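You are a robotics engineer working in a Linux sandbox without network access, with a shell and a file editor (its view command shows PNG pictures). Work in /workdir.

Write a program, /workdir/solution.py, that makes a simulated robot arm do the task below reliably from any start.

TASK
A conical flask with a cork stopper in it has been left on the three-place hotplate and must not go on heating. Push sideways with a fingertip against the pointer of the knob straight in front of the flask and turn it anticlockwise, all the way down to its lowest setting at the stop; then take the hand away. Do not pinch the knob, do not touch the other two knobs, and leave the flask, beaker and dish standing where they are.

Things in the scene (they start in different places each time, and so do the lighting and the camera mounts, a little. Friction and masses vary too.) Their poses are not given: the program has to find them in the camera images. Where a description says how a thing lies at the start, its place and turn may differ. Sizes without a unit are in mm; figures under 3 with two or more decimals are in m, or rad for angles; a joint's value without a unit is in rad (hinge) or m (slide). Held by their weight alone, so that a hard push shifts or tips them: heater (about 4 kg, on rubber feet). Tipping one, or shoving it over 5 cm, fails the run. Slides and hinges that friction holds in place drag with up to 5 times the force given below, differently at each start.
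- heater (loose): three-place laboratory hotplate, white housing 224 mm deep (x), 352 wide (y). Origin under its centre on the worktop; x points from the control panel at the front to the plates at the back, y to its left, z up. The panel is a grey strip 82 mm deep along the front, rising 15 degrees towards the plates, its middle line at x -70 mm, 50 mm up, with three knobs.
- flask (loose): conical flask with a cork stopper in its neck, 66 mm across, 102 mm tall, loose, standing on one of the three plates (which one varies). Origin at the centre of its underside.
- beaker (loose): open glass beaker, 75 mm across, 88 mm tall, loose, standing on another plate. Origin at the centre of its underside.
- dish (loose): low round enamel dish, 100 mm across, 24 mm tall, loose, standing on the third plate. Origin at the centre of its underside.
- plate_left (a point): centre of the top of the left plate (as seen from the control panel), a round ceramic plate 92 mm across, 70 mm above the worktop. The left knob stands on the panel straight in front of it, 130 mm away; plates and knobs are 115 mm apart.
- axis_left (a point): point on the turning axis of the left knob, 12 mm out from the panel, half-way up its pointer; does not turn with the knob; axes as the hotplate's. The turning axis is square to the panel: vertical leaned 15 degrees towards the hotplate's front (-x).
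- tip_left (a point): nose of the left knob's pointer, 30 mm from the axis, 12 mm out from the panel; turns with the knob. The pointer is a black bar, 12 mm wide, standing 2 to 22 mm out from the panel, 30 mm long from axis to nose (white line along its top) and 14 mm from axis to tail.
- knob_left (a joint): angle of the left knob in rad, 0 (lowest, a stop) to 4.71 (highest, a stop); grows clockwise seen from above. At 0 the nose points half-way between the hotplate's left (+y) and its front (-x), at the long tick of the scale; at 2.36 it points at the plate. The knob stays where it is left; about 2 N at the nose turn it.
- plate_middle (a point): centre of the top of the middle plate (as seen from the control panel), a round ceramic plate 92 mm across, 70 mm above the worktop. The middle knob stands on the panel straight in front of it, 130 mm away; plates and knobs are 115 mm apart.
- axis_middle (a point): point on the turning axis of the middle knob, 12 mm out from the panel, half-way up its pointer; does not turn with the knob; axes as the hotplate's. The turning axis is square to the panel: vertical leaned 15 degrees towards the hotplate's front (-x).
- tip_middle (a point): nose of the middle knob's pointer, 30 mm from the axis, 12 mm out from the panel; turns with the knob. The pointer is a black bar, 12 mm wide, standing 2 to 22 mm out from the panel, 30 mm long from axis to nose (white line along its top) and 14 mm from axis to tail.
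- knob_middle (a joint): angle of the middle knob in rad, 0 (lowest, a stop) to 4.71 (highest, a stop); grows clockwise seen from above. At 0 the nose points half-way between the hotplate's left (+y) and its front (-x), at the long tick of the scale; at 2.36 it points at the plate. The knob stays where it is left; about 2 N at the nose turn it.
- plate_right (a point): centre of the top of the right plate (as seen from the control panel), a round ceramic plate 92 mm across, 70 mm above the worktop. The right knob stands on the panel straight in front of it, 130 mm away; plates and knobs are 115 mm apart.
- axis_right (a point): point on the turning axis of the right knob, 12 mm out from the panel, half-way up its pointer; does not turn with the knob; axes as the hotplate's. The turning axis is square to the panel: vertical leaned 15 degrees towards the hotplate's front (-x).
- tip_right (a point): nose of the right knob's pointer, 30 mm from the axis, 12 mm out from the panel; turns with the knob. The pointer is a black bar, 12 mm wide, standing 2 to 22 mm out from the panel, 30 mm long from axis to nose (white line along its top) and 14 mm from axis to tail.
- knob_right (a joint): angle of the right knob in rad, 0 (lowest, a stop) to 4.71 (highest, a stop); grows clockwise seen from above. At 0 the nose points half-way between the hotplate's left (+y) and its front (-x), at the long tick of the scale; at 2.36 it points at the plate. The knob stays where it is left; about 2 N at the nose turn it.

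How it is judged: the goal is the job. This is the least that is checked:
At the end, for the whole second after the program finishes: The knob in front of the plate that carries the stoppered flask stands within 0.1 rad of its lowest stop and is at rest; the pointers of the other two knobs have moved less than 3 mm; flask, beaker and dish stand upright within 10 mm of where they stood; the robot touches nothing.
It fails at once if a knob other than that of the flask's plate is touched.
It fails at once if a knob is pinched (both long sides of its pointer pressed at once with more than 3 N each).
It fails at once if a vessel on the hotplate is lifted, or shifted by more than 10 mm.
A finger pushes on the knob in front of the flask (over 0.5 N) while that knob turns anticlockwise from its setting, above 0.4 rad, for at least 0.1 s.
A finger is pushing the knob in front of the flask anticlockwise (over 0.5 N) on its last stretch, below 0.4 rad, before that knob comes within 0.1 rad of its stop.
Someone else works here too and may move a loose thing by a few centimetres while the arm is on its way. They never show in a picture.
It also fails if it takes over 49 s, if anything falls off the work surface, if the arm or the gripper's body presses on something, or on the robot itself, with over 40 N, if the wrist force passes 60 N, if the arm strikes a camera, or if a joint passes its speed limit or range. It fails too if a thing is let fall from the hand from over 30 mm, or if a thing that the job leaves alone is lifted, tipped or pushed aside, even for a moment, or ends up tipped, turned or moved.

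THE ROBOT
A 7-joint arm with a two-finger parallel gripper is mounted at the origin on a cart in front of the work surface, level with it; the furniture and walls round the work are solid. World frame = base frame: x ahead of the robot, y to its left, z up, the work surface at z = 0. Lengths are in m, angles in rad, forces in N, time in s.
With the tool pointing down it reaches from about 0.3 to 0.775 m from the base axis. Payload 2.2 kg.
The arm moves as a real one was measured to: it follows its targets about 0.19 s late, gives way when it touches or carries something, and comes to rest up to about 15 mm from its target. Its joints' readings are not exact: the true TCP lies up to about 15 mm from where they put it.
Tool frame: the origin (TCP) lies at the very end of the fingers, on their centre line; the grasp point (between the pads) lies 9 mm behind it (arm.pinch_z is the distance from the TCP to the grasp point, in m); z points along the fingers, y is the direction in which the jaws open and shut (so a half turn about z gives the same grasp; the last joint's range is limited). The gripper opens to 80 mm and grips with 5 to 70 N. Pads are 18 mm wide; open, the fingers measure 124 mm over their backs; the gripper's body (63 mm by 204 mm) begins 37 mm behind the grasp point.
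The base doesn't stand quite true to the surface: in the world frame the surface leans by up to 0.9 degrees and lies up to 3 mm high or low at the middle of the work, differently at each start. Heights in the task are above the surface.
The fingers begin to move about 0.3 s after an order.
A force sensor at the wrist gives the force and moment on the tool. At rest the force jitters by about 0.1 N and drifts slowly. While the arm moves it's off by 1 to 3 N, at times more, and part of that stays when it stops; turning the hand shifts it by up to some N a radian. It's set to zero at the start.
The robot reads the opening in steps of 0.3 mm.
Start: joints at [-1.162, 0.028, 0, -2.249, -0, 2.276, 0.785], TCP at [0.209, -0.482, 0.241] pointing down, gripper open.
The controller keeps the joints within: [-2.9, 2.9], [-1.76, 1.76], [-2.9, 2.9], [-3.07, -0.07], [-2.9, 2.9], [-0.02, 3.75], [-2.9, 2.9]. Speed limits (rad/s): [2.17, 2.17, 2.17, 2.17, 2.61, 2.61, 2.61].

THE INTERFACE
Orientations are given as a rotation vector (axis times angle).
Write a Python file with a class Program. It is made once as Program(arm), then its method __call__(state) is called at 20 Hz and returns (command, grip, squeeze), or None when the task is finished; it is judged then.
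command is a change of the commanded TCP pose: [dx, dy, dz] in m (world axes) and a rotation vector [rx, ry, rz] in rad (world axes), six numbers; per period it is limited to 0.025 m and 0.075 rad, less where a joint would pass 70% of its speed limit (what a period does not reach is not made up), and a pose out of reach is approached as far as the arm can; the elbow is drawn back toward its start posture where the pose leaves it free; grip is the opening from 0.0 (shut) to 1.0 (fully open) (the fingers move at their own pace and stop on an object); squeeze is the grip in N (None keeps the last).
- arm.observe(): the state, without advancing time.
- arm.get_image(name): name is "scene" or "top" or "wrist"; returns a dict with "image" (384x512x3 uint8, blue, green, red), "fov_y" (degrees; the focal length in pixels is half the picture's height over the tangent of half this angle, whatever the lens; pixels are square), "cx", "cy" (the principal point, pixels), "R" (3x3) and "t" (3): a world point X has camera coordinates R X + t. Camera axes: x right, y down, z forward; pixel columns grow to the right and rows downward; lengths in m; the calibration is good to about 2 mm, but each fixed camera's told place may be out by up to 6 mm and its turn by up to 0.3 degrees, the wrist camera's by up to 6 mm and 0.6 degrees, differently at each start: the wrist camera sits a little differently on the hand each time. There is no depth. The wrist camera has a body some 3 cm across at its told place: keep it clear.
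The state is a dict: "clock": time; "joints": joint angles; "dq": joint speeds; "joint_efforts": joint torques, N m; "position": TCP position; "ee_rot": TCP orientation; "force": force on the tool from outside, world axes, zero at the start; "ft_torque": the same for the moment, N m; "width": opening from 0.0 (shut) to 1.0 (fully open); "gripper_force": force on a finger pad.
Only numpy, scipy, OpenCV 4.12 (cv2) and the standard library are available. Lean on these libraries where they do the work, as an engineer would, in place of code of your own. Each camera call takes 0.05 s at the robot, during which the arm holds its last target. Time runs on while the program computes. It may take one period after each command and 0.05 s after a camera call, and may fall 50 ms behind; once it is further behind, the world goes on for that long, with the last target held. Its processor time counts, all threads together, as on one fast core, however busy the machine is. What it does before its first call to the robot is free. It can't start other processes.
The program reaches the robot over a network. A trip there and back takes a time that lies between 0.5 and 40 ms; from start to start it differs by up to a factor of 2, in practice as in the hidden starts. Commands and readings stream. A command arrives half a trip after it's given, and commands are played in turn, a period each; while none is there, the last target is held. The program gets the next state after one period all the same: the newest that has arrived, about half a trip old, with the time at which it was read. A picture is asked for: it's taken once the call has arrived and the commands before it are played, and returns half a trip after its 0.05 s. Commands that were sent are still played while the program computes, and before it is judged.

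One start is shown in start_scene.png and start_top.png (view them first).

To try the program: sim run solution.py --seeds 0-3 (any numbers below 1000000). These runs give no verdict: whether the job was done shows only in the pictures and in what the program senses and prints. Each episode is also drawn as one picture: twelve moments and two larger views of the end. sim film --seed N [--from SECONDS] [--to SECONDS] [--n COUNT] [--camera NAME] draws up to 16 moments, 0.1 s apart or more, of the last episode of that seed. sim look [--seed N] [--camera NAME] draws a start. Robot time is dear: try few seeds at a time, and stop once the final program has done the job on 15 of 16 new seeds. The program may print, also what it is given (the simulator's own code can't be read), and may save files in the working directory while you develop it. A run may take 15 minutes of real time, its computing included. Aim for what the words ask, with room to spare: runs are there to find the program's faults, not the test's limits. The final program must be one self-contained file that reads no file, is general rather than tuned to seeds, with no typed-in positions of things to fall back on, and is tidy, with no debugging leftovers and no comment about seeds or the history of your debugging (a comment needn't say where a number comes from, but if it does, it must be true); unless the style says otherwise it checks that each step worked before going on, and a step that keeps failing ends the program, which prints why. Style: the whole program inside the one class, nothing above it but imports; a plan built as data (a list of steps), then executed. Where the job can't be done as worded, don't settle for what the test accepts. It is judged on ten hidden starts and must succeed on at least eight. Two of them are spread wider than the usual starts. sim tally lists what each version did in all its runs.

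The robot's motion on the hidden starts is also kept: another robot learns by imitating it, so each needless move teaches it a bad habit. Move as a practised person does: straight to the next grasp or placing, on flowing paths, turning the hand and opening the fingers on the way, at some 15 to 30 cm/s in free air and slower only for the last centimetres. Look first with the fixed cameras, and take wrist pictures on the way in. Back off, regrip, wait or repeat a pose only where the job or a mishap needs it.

View /workdir/start_scene.png

View /workdir/start_top.png

```bash
cd /workdir; ls -la; sim --help; sim run --help; sim look --help; sim film --help; python3 -V; nproc
```

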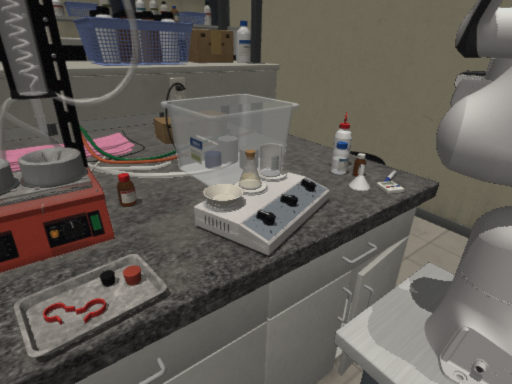

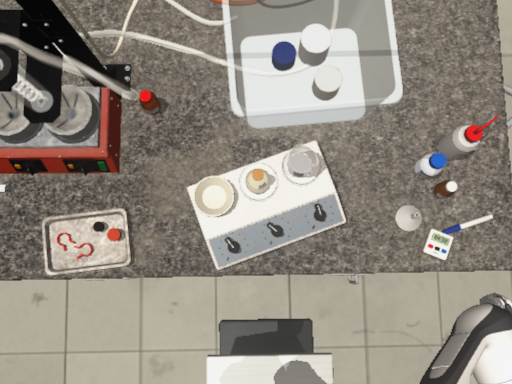

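```text
total 592
drwxr-xr-x  3 agent agent   4096 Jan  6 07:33 .
drwxr-xr-x 23 root  root    4096 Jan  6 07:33 ..
drwxr-xr-x  2 agent agent   4096 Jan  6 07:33 pics
-rw-r--r--  1 agent agent 287052 Jan  1  1970 start_scene.png
-rw-r--r--  1 agent agent 300894 Jan  1  1970 start_top.png
usage: sim [-h] {run,look,film,tally} ...

positional arguments:
  {run,look,film,tally}

options:
  -h, --help            show this help message and exit
usage: sim run [-h] [--seeds SEEDS] [--film] program

positional arguments:
  program

options:
  -h, --help     show this help message and exit
  --seeds SEEDS
  --film
usage: sim look [-h] [--seed SEED] [--camera CAMERA]

options:
  -h, --help       show this help message and exit
  --seed SEED
  --camera CAMERA
usage: sim film [-h] [--seed SEED] [--from START] [--to STOP] [--n N]
                [--camera CAMERA]

options:
  -h, --help       show this help message and exit
  --seed SEED
  --from START
  --to STOP
  --n N
  --camera CAMERA
Python 3.13.15
4
```

```bash
cd /workdir; mkdir -p data; cat > probe.py <<'E'
import numpy as np, cv2, pickle, os, time
class Program:
    def __init__(s, arm):
        s.arm=arm
        print([a for a in dir(arm) if not a.startswith('_')], arm.pinch_z)
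    def __call__(s, st):
        d={n:s.arm.get_image(n) for n in ('scene','top','wrist')}
        d['state']=st
        k=len([f for f in os.listdir('/workdir/data') if f.startswith('p')])
        pickle.dump(d,open(f'/workdir/data/p{k}_{time.time_ns()%100000}.pkl','wb'))
        print(st)
        for n in ('scene','top','wrist'):
            print(n,{k:v for k,v in d[n].items() if k!='image'}, -d[n]['R'].T@d[n]['t'])
        return None
E
sim run probe.py --seeds 0-1; ls data pics; sim tally
```

```bash
cd /workdir; sim look --seed 2; sim look --seed 3 --camera top; ls pics
```

```text
seed 0: ran (1.52 s)
  peaks (forces smoothed over 0.04 s; joint_speed as a share of its limit): {'wrist_N': 0.07, 'joint_speed': 0.0}
  printed:
    ['PlanningError', 'get_image', 'observe', 'pinch_z'] 0.0088
    {'clock': 0.0, 'joints': array([-1.16206564e+00,  2.66613809e-02,  1.10262098e-04, -2.24811443e+00,
           -3.21145943e-08,  2.27646291e+00,  7.85406429e-01]), 'dq': array([-0.00285651, -0.00088987, -0.00217049, -0.00060603,  0.00114495,
            0.00373008,  0.00037394]), 'joint_efforts': array([ -0.10605599, -28.71260807,  -0.05431037,  20.74410898,
             0.47531545,   2.21818499,  -0.03432672]), 'position': array([ 0.20886125, -0.48207525,  0.24197825]), 'ee_rot': array([ 2.62535963e+00, -1.72374145e+00,  2.21715755e-03]), 'force': array([0., 0., 0.]), 'ft_torque': array([-0.00190081, -0.00122952, -0.00285913]), 'gripper_force': 0.0, 'width': 0.9994285714285716}
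    scene {'fov_y': 63.423733368822596, 'cx': 254.62428315195618, 'cy': 190.43526245485452, 'R': array([[-0.66784836, -0.74365682, -0.03087241],
           [-0.30871095,  0.31450643, -0.89765431],
           [ 0.67725632, -0.58996631, -0.4396176 ]]), 't': array([0.3462233 , 0.21738151, 0.52525042])} [-0.05739645  0.49898348  0.43673153]
    top {'fov_y': 39.46715492517079, 'cx': 256.1077922435045, 'cy': 196.1474677039732, 'R': array([[ 0.0026527 , -0.99997589, -0.00641688],
           [-0.99316772, -0.00188589, -0.1166804 ],
           [ 0.11666549,  0.00668256, -0.99314878]]), 't': array([0.03970603, 0.54331291, 1.32592654])} [0.38480564 0.03186912 1.38049109]
    wrist {'fov_y': 54.15171141763513, 'cx': 253.7575630885724, 'cy': 196.26521409159207, 'R': array([[-9.17711474e-01, -3.97247567e-01, -1.43362099e-04],
           [-3.74126858e-01,  8.64177149e-01,  3.36492125e-01],
           [-1.33546788e-01,  3.08856319e-01, -9.41686269e-01]]), 't': array([0.00431333, 0.44993774, 0.51711982])} [ 0.24135188 -0.54682818  0.33556474]
seed 1: ran (1.55 s)
  peaks (forces smoothed over 0.04 s; joint_speed as a share of its limit): {'wrist_N': 0.06, 'joint_speed': 0.0}
  printed:
    ['PlanningError', 'get_image', 'observe', 'pinch_z'] 0.0088
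    {'clock': 0.0, 'joints': array([-1.16209913e+00,  2.66622521e-02,  1.00804652e-04, -2.24812030e+00,
            1.15026256e-06,  2.27647313e+00,  7.85398242e-01]), 'dq': array([-0.00243199,  0.00018545,  0.00295943,  0.0024375 ,  0.00147489,
            0.0020643 ,  0.001384  ]), 'joint_efforts': array([  0.34004455, -28.78157828,   0.38097423,  20.71715803,
             0.47672206,   2.21392912,  -0.03515731]), 'position': array([ 0.20884055, -0.48208397,  0.24197614]), 'ee_rot': array([ 2.62532783e+00, -1.72378731e+00,  2.22223355e-03]), 'force': array([0., 0., 0.]), 'ft_torque': array([ 0.00282141, -0.00645526,  0.00190986]), 'gripper_force': 0.0, 'width': 0.9994285714285716}
    scene {'fov_y': 63.423733368822596, 'cx': 254.62428315195618, 'cy': 190.43526245485452, 'R': array([[-0.63387803, -0.77342497,  0.00352915],
           [-0.34658888,  0.2799697 , -0.89526148],
           [ 0.69142953, -0.56870975, -0.44552714]]), 't': array([0.37890689, 0.2346899 , 0.51696816])} [-0.03592539  0.52135483  0.43909495]
    top {'fov_y': 39.46715492517079, 'cx': 256.1077922435045, 'cy': 196.1474677039732, 'R': array([[-0.01917133, -0.99979868,  0.00592048],
           [-0.99660539,  0.01863524, -0.08018995],
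           [ 0.08006347, -0.00743773, -0.99676202]]), 't': array([0.03337962, 0.50953519, 1.33840369])} [0.4012882  0.03383228 1.37473194]
    wrist {'fov_y': 54.15171141763513, 'cx': 253.7575630885724, 'cy': 196.26521409159207, 'R': array([[-9.17727917e-01, -3.97209580e-01, -1.43185147e-04],
           [-3.74091143e-01,  8.64192915e-01,  3.36491340e-01],
           [-1.33533844e-01,  3.08861061e-01, -9.41686550e-01]]), 't': array([0.00430588, 0.44993762, 0.51711589])} [ 0.24132178 -0.54683952  0.33556158]
2 run
data:
p0_73875.pkl
p1_47111.pkl

pics:
version 1, probe.py: 2 runs, on seeds 0-1; peak wrist force 0 N, highest fall 0 mm, largest shift of a thing to be left alone 0 mm
The program as it stands hasn't run.
```

```text
picture: /workdir/pics/look_1.png
picture: /workdir/pics/look_2.png
look_1.png
look_2.png
```

View /workdir/pics/look_1.png

View /workdir/pics/look_2.png

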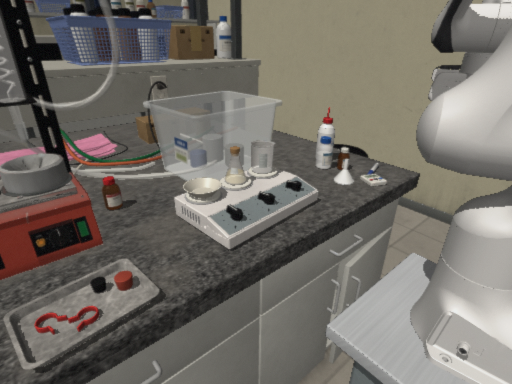

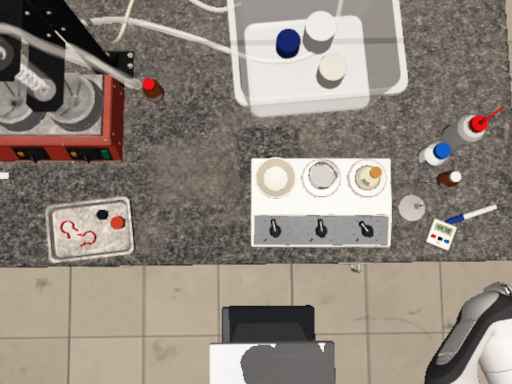

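```bash
cd /workdir; sed -i '/print(/d' probe.py; sed -i "/for n in ('scene','top','wrist'):$/d" probe.py; cat probe.py; for s in 2 3 4 5 6 7 8 9 10 11; do sim run probe.py --seeds $s >/dev/null; done; ls data
cat > mont.py <<'E'
import pickle,glob,cv2,numpy as np
fs=sorted(glob.glob('data/p*.pkl'),key=lambda f:int(f.split('/p')[1].split('_')[0]))
D=[pickle.load(open(f,'rb')) for f in fs]
T=[cv2.resize(d['top']['image'][90:300,130:430],None,fx=1.6,fy=1.6,interpolation=cv2.INTER_CUBIC) for d in D]
cv2.imwrite('pics/m_top.png',np.vstack([np.hstack(T[i:i+4]) for i in range(0,12,4)]))
T=[cv2.resize(d['scene']['image'][110:280,130:370],None,fx=2,fy=2,interpolation=cv2.INTER_CUBIC) for d in D]
cv2.imwrite('pics/m_scene.png',np.vstack([np.hstack(T[i:i+4]) for i in range(0,12,4)]))
cv2.imwrite('pics/w.png',D[0]['wrist']['image'])
E
python3 mont.py
```

View /workdir/pics/m_top.png

View /workdir/pics/m_scene.png

View /workdir/pics/w.png

```text
import numpy as np, cv2, pickle, os, time
class Program:
    def __init__(s, arm):
        s.arm=arm
    def __call__(s, st):
        d={n:s.arm.get_image(n) for n in ('scene','top','wrist')}
        d['state']=st
        k=len([f for f in os.listdir('/workdir/data') if f.startswith('p')])
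        pickle.dump(d,open(f'/workdir/data/p{k}_{time.time_ns()%100000}.pkl','wb'))
        return None
p0_73875.pkl
p10_82933.pkl
p11_39702.pkl
p1_47111.pkl
p2_63624.pkl
p3_72484.pkl
p4_43183.pkl
p5_46852.pkl
p6_72460.pkl
p7_5571.pkl
p8_63162.pkl
p9_21334.pkl
```

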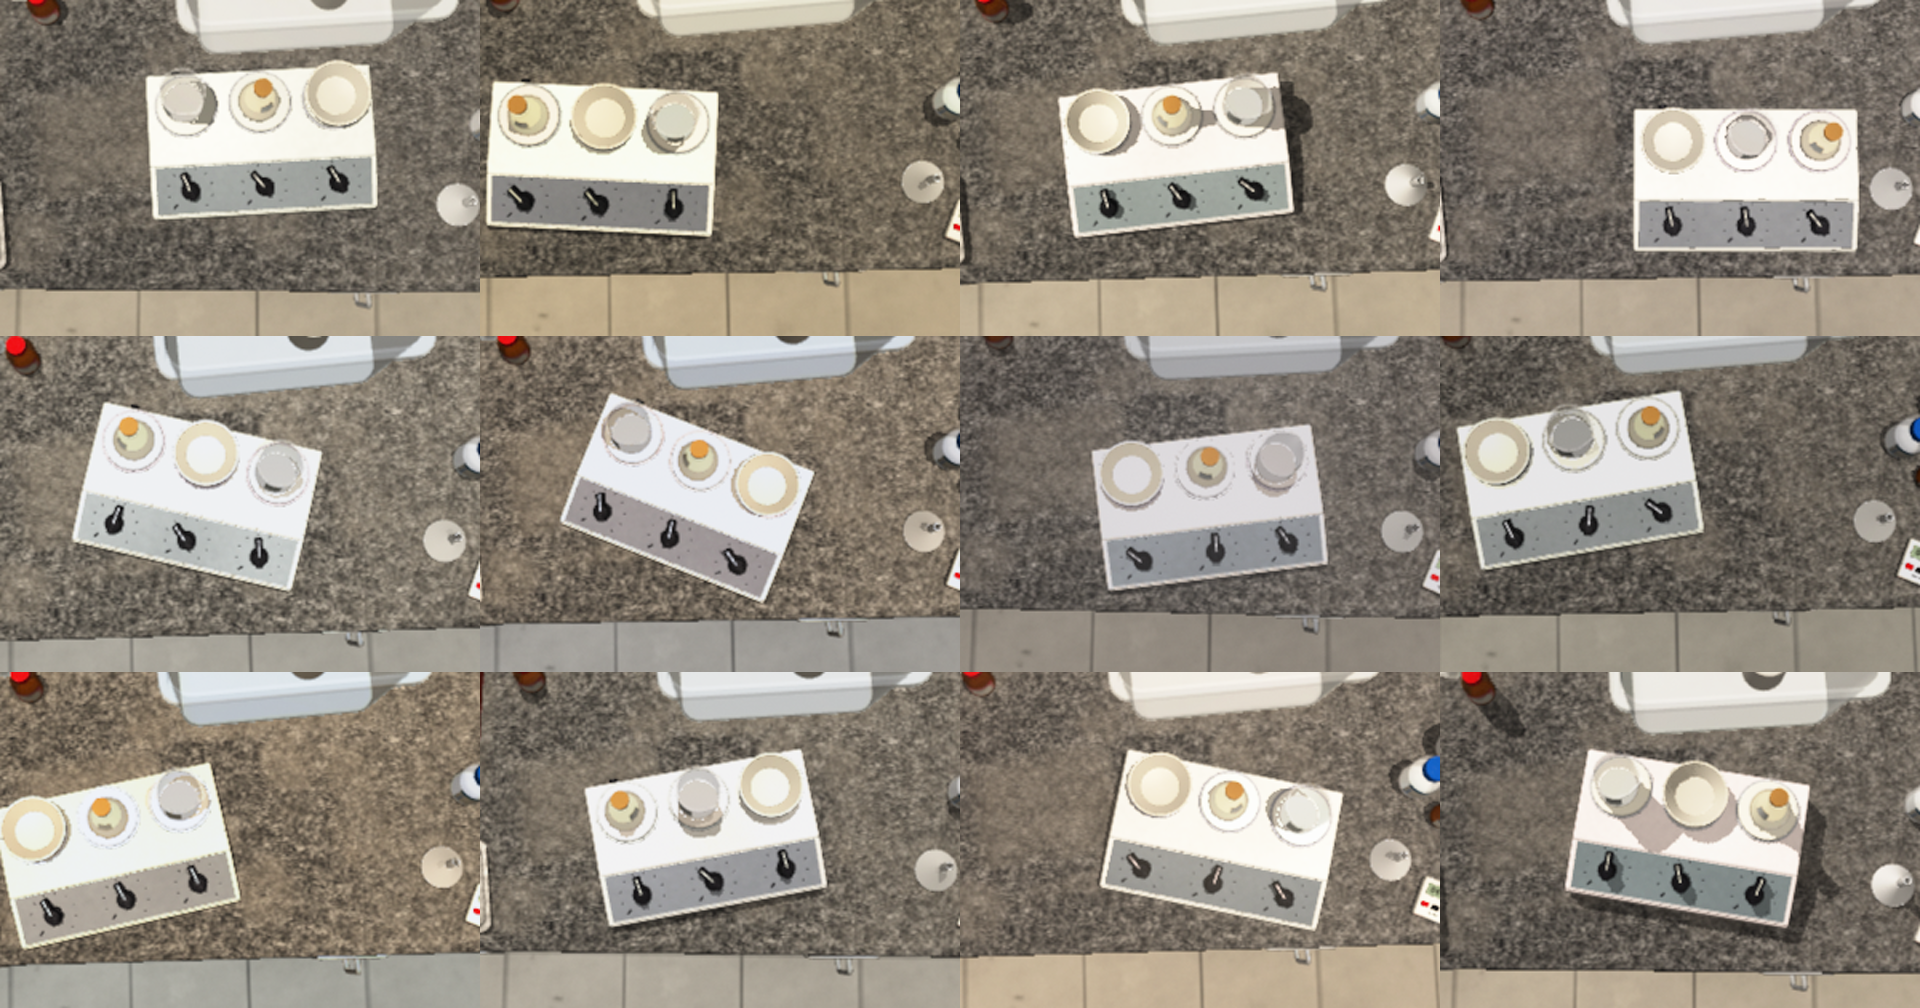

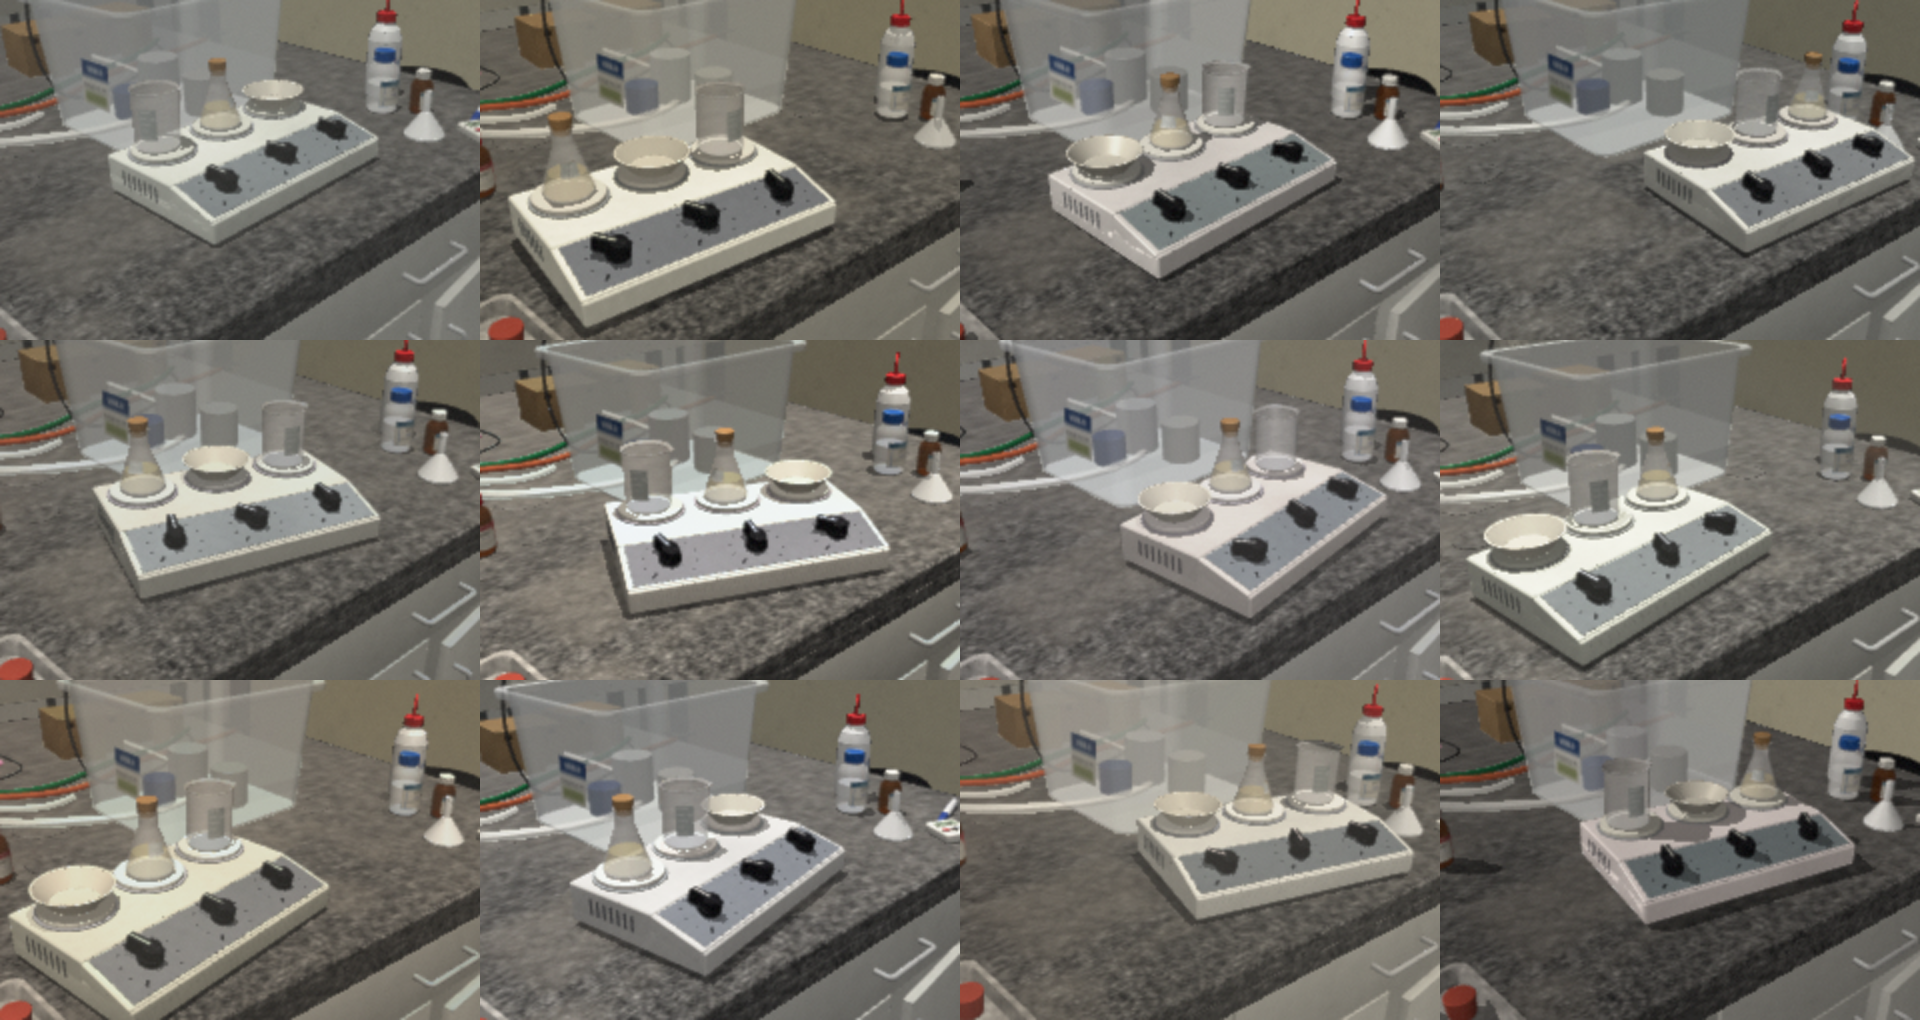

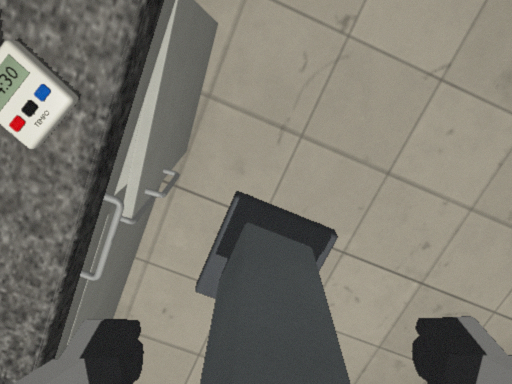

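```bash
cd /workdir; cat > common.py <<'E'
import pickle,glob,cv2,numpy as np
from scipy.spatial.transform import Rotation as Rot
fs=sorted(glob.glob('data/p*.pkl'),key=lambda f:int(f.split('/p')[1].split('_')[0]))
D=[pickle.load(open(f,'rb')) for f in fs]
def K(v):
    f=192/np.tan(np.radians(v['fov_y'])/2); return np.array([[f,0,v['cx']],[0,f,v['cy']],[0,0,1]])
E
cat > t1.py <<'E'
from common import *
import time
def coarse(v):
    s=0.004; x0,y0=0.1,-0.6
    H=K(v)@np.column_stack([v['R'][:,0]*s,v['R'][:,1]*s,v['R']@[x0,y0,0.055]+v['t']])
    g=cv2.GaussianBlur(cv2.cvtColor(v['image'],cv2.COLOR_BGR2GRAY),(0,0),0.7)
    m=cv2.warpPerspective(g,H,(200,300),flags=cv2.WARP_INVERSE_MAP|cv2.INTER_LINEAR,borderMode=cv2.BORDER_REPLICATE)
    r=np.arange(-55,56)*s
    X,Y=np.meshgrid(r,r); best=[]
    for yaw in np.radians(np.arange(-180,180,3)):
        x=X*np.cos(yaw)+Y*np.sin(yaw); y=-X*np.sin(yaw)+Y*np.cos(yaw)
        T=np.full(X.shape,0.35,np.float32)
        T[(abs(x)<.112)&(abs(y)<.176)]=1
        T[(abs(x+.07)<.04)&(abs(y)<.172)]=.55
        for k in (-.115,0,.115): T[np.hypot(x+.07,y-k)<.018]=0
        c=cv2.matchTemplate(m.astype(np.float32),T,cv2.TM_CCOEFF_NORMED)
        _,mx,_,l=cv2.minMaxLoc(c); best.append((mx,yaw,x0+(l[0]+55)*s,y0+(l[1]+55)*s))
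    return max(best)
for d in D:
    t=time.process_time(); b=coarse(d['top']); print(np.round(b,3),np.degrees(b[1]).round(),round(time.process_time()-t,2))
T=[cv2.resize(np.hstack([d['wrist']['image'][300:,30:160],d['wrist']['image'][300:,390:512]]),None,fx=2.5,fy=2.5,interpolation=cv2.INTER_CUBIC) for d in D]
cv2.imwrite('pics/m.png',np.vstack([np.hstack(T[i:i+3]) for i in range(0,12,3)]))
d=D[0];st=d['state'];Rt=Rot.from_rotvec(st['ee_rot']).as_matrix();v=d['wrist']
print(Rt.T@(-v['R'].T@v['t']-st['position']), Rt.T@v['R'].T, Rt)
E
python3 t1.py
```

View /workdir/pics/m.png

```text
[ 0.726  0.052  0.584 -0.052] 3.0 0.24
[ 0.82  -0.052  0.528  0.148] -3.0 0.13
[0.77  0.105 0.548 0.008] 6.0 0.13
[ 0.845  0.     0.504 -0.132] 0.0 0.12
[ 0.787 -0.262  0.56   0.028] -15.0 0.13
[ 0.846 -0.419  0.544  0.02 ] -24.0 0.13
[ 0.884  0.157  0.52  -0.056] 9.0 0.13
[0.836 0.157 0.56  0.1  ] 9.0 0.13
[0.83  0.209 0.516 0.152] 12.0 0.13
[0.825 0.209 0.54  0.008] 12.0 0.13
[ 0.827 -0.209  0.524 -0.088] -12.0 0.14
[ 0.739 -0.157  0.548 -0.04 ] -9.0 0.13
[ 0.07249041 -0.00407151 -0.09346432] [[-3.16084863e-04 -9.41117209e-01 -3.38080314e-01]
 [ 9.99999940e-01 -2.50176076e-04 -2.38522711e-04]
 [ 1.39898222e-04 -3.38080370e-01  9.41117232e-01]] [[ 3.97536839e-01 -9.17585968e-01  6.73377015e-04]
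 [-9.17584664e-01 -3.97537409e-01 -1.54689969e-03]
 [ 1.68710601e-03 -2.93080755e-06 -9.99998577e-01]]
```

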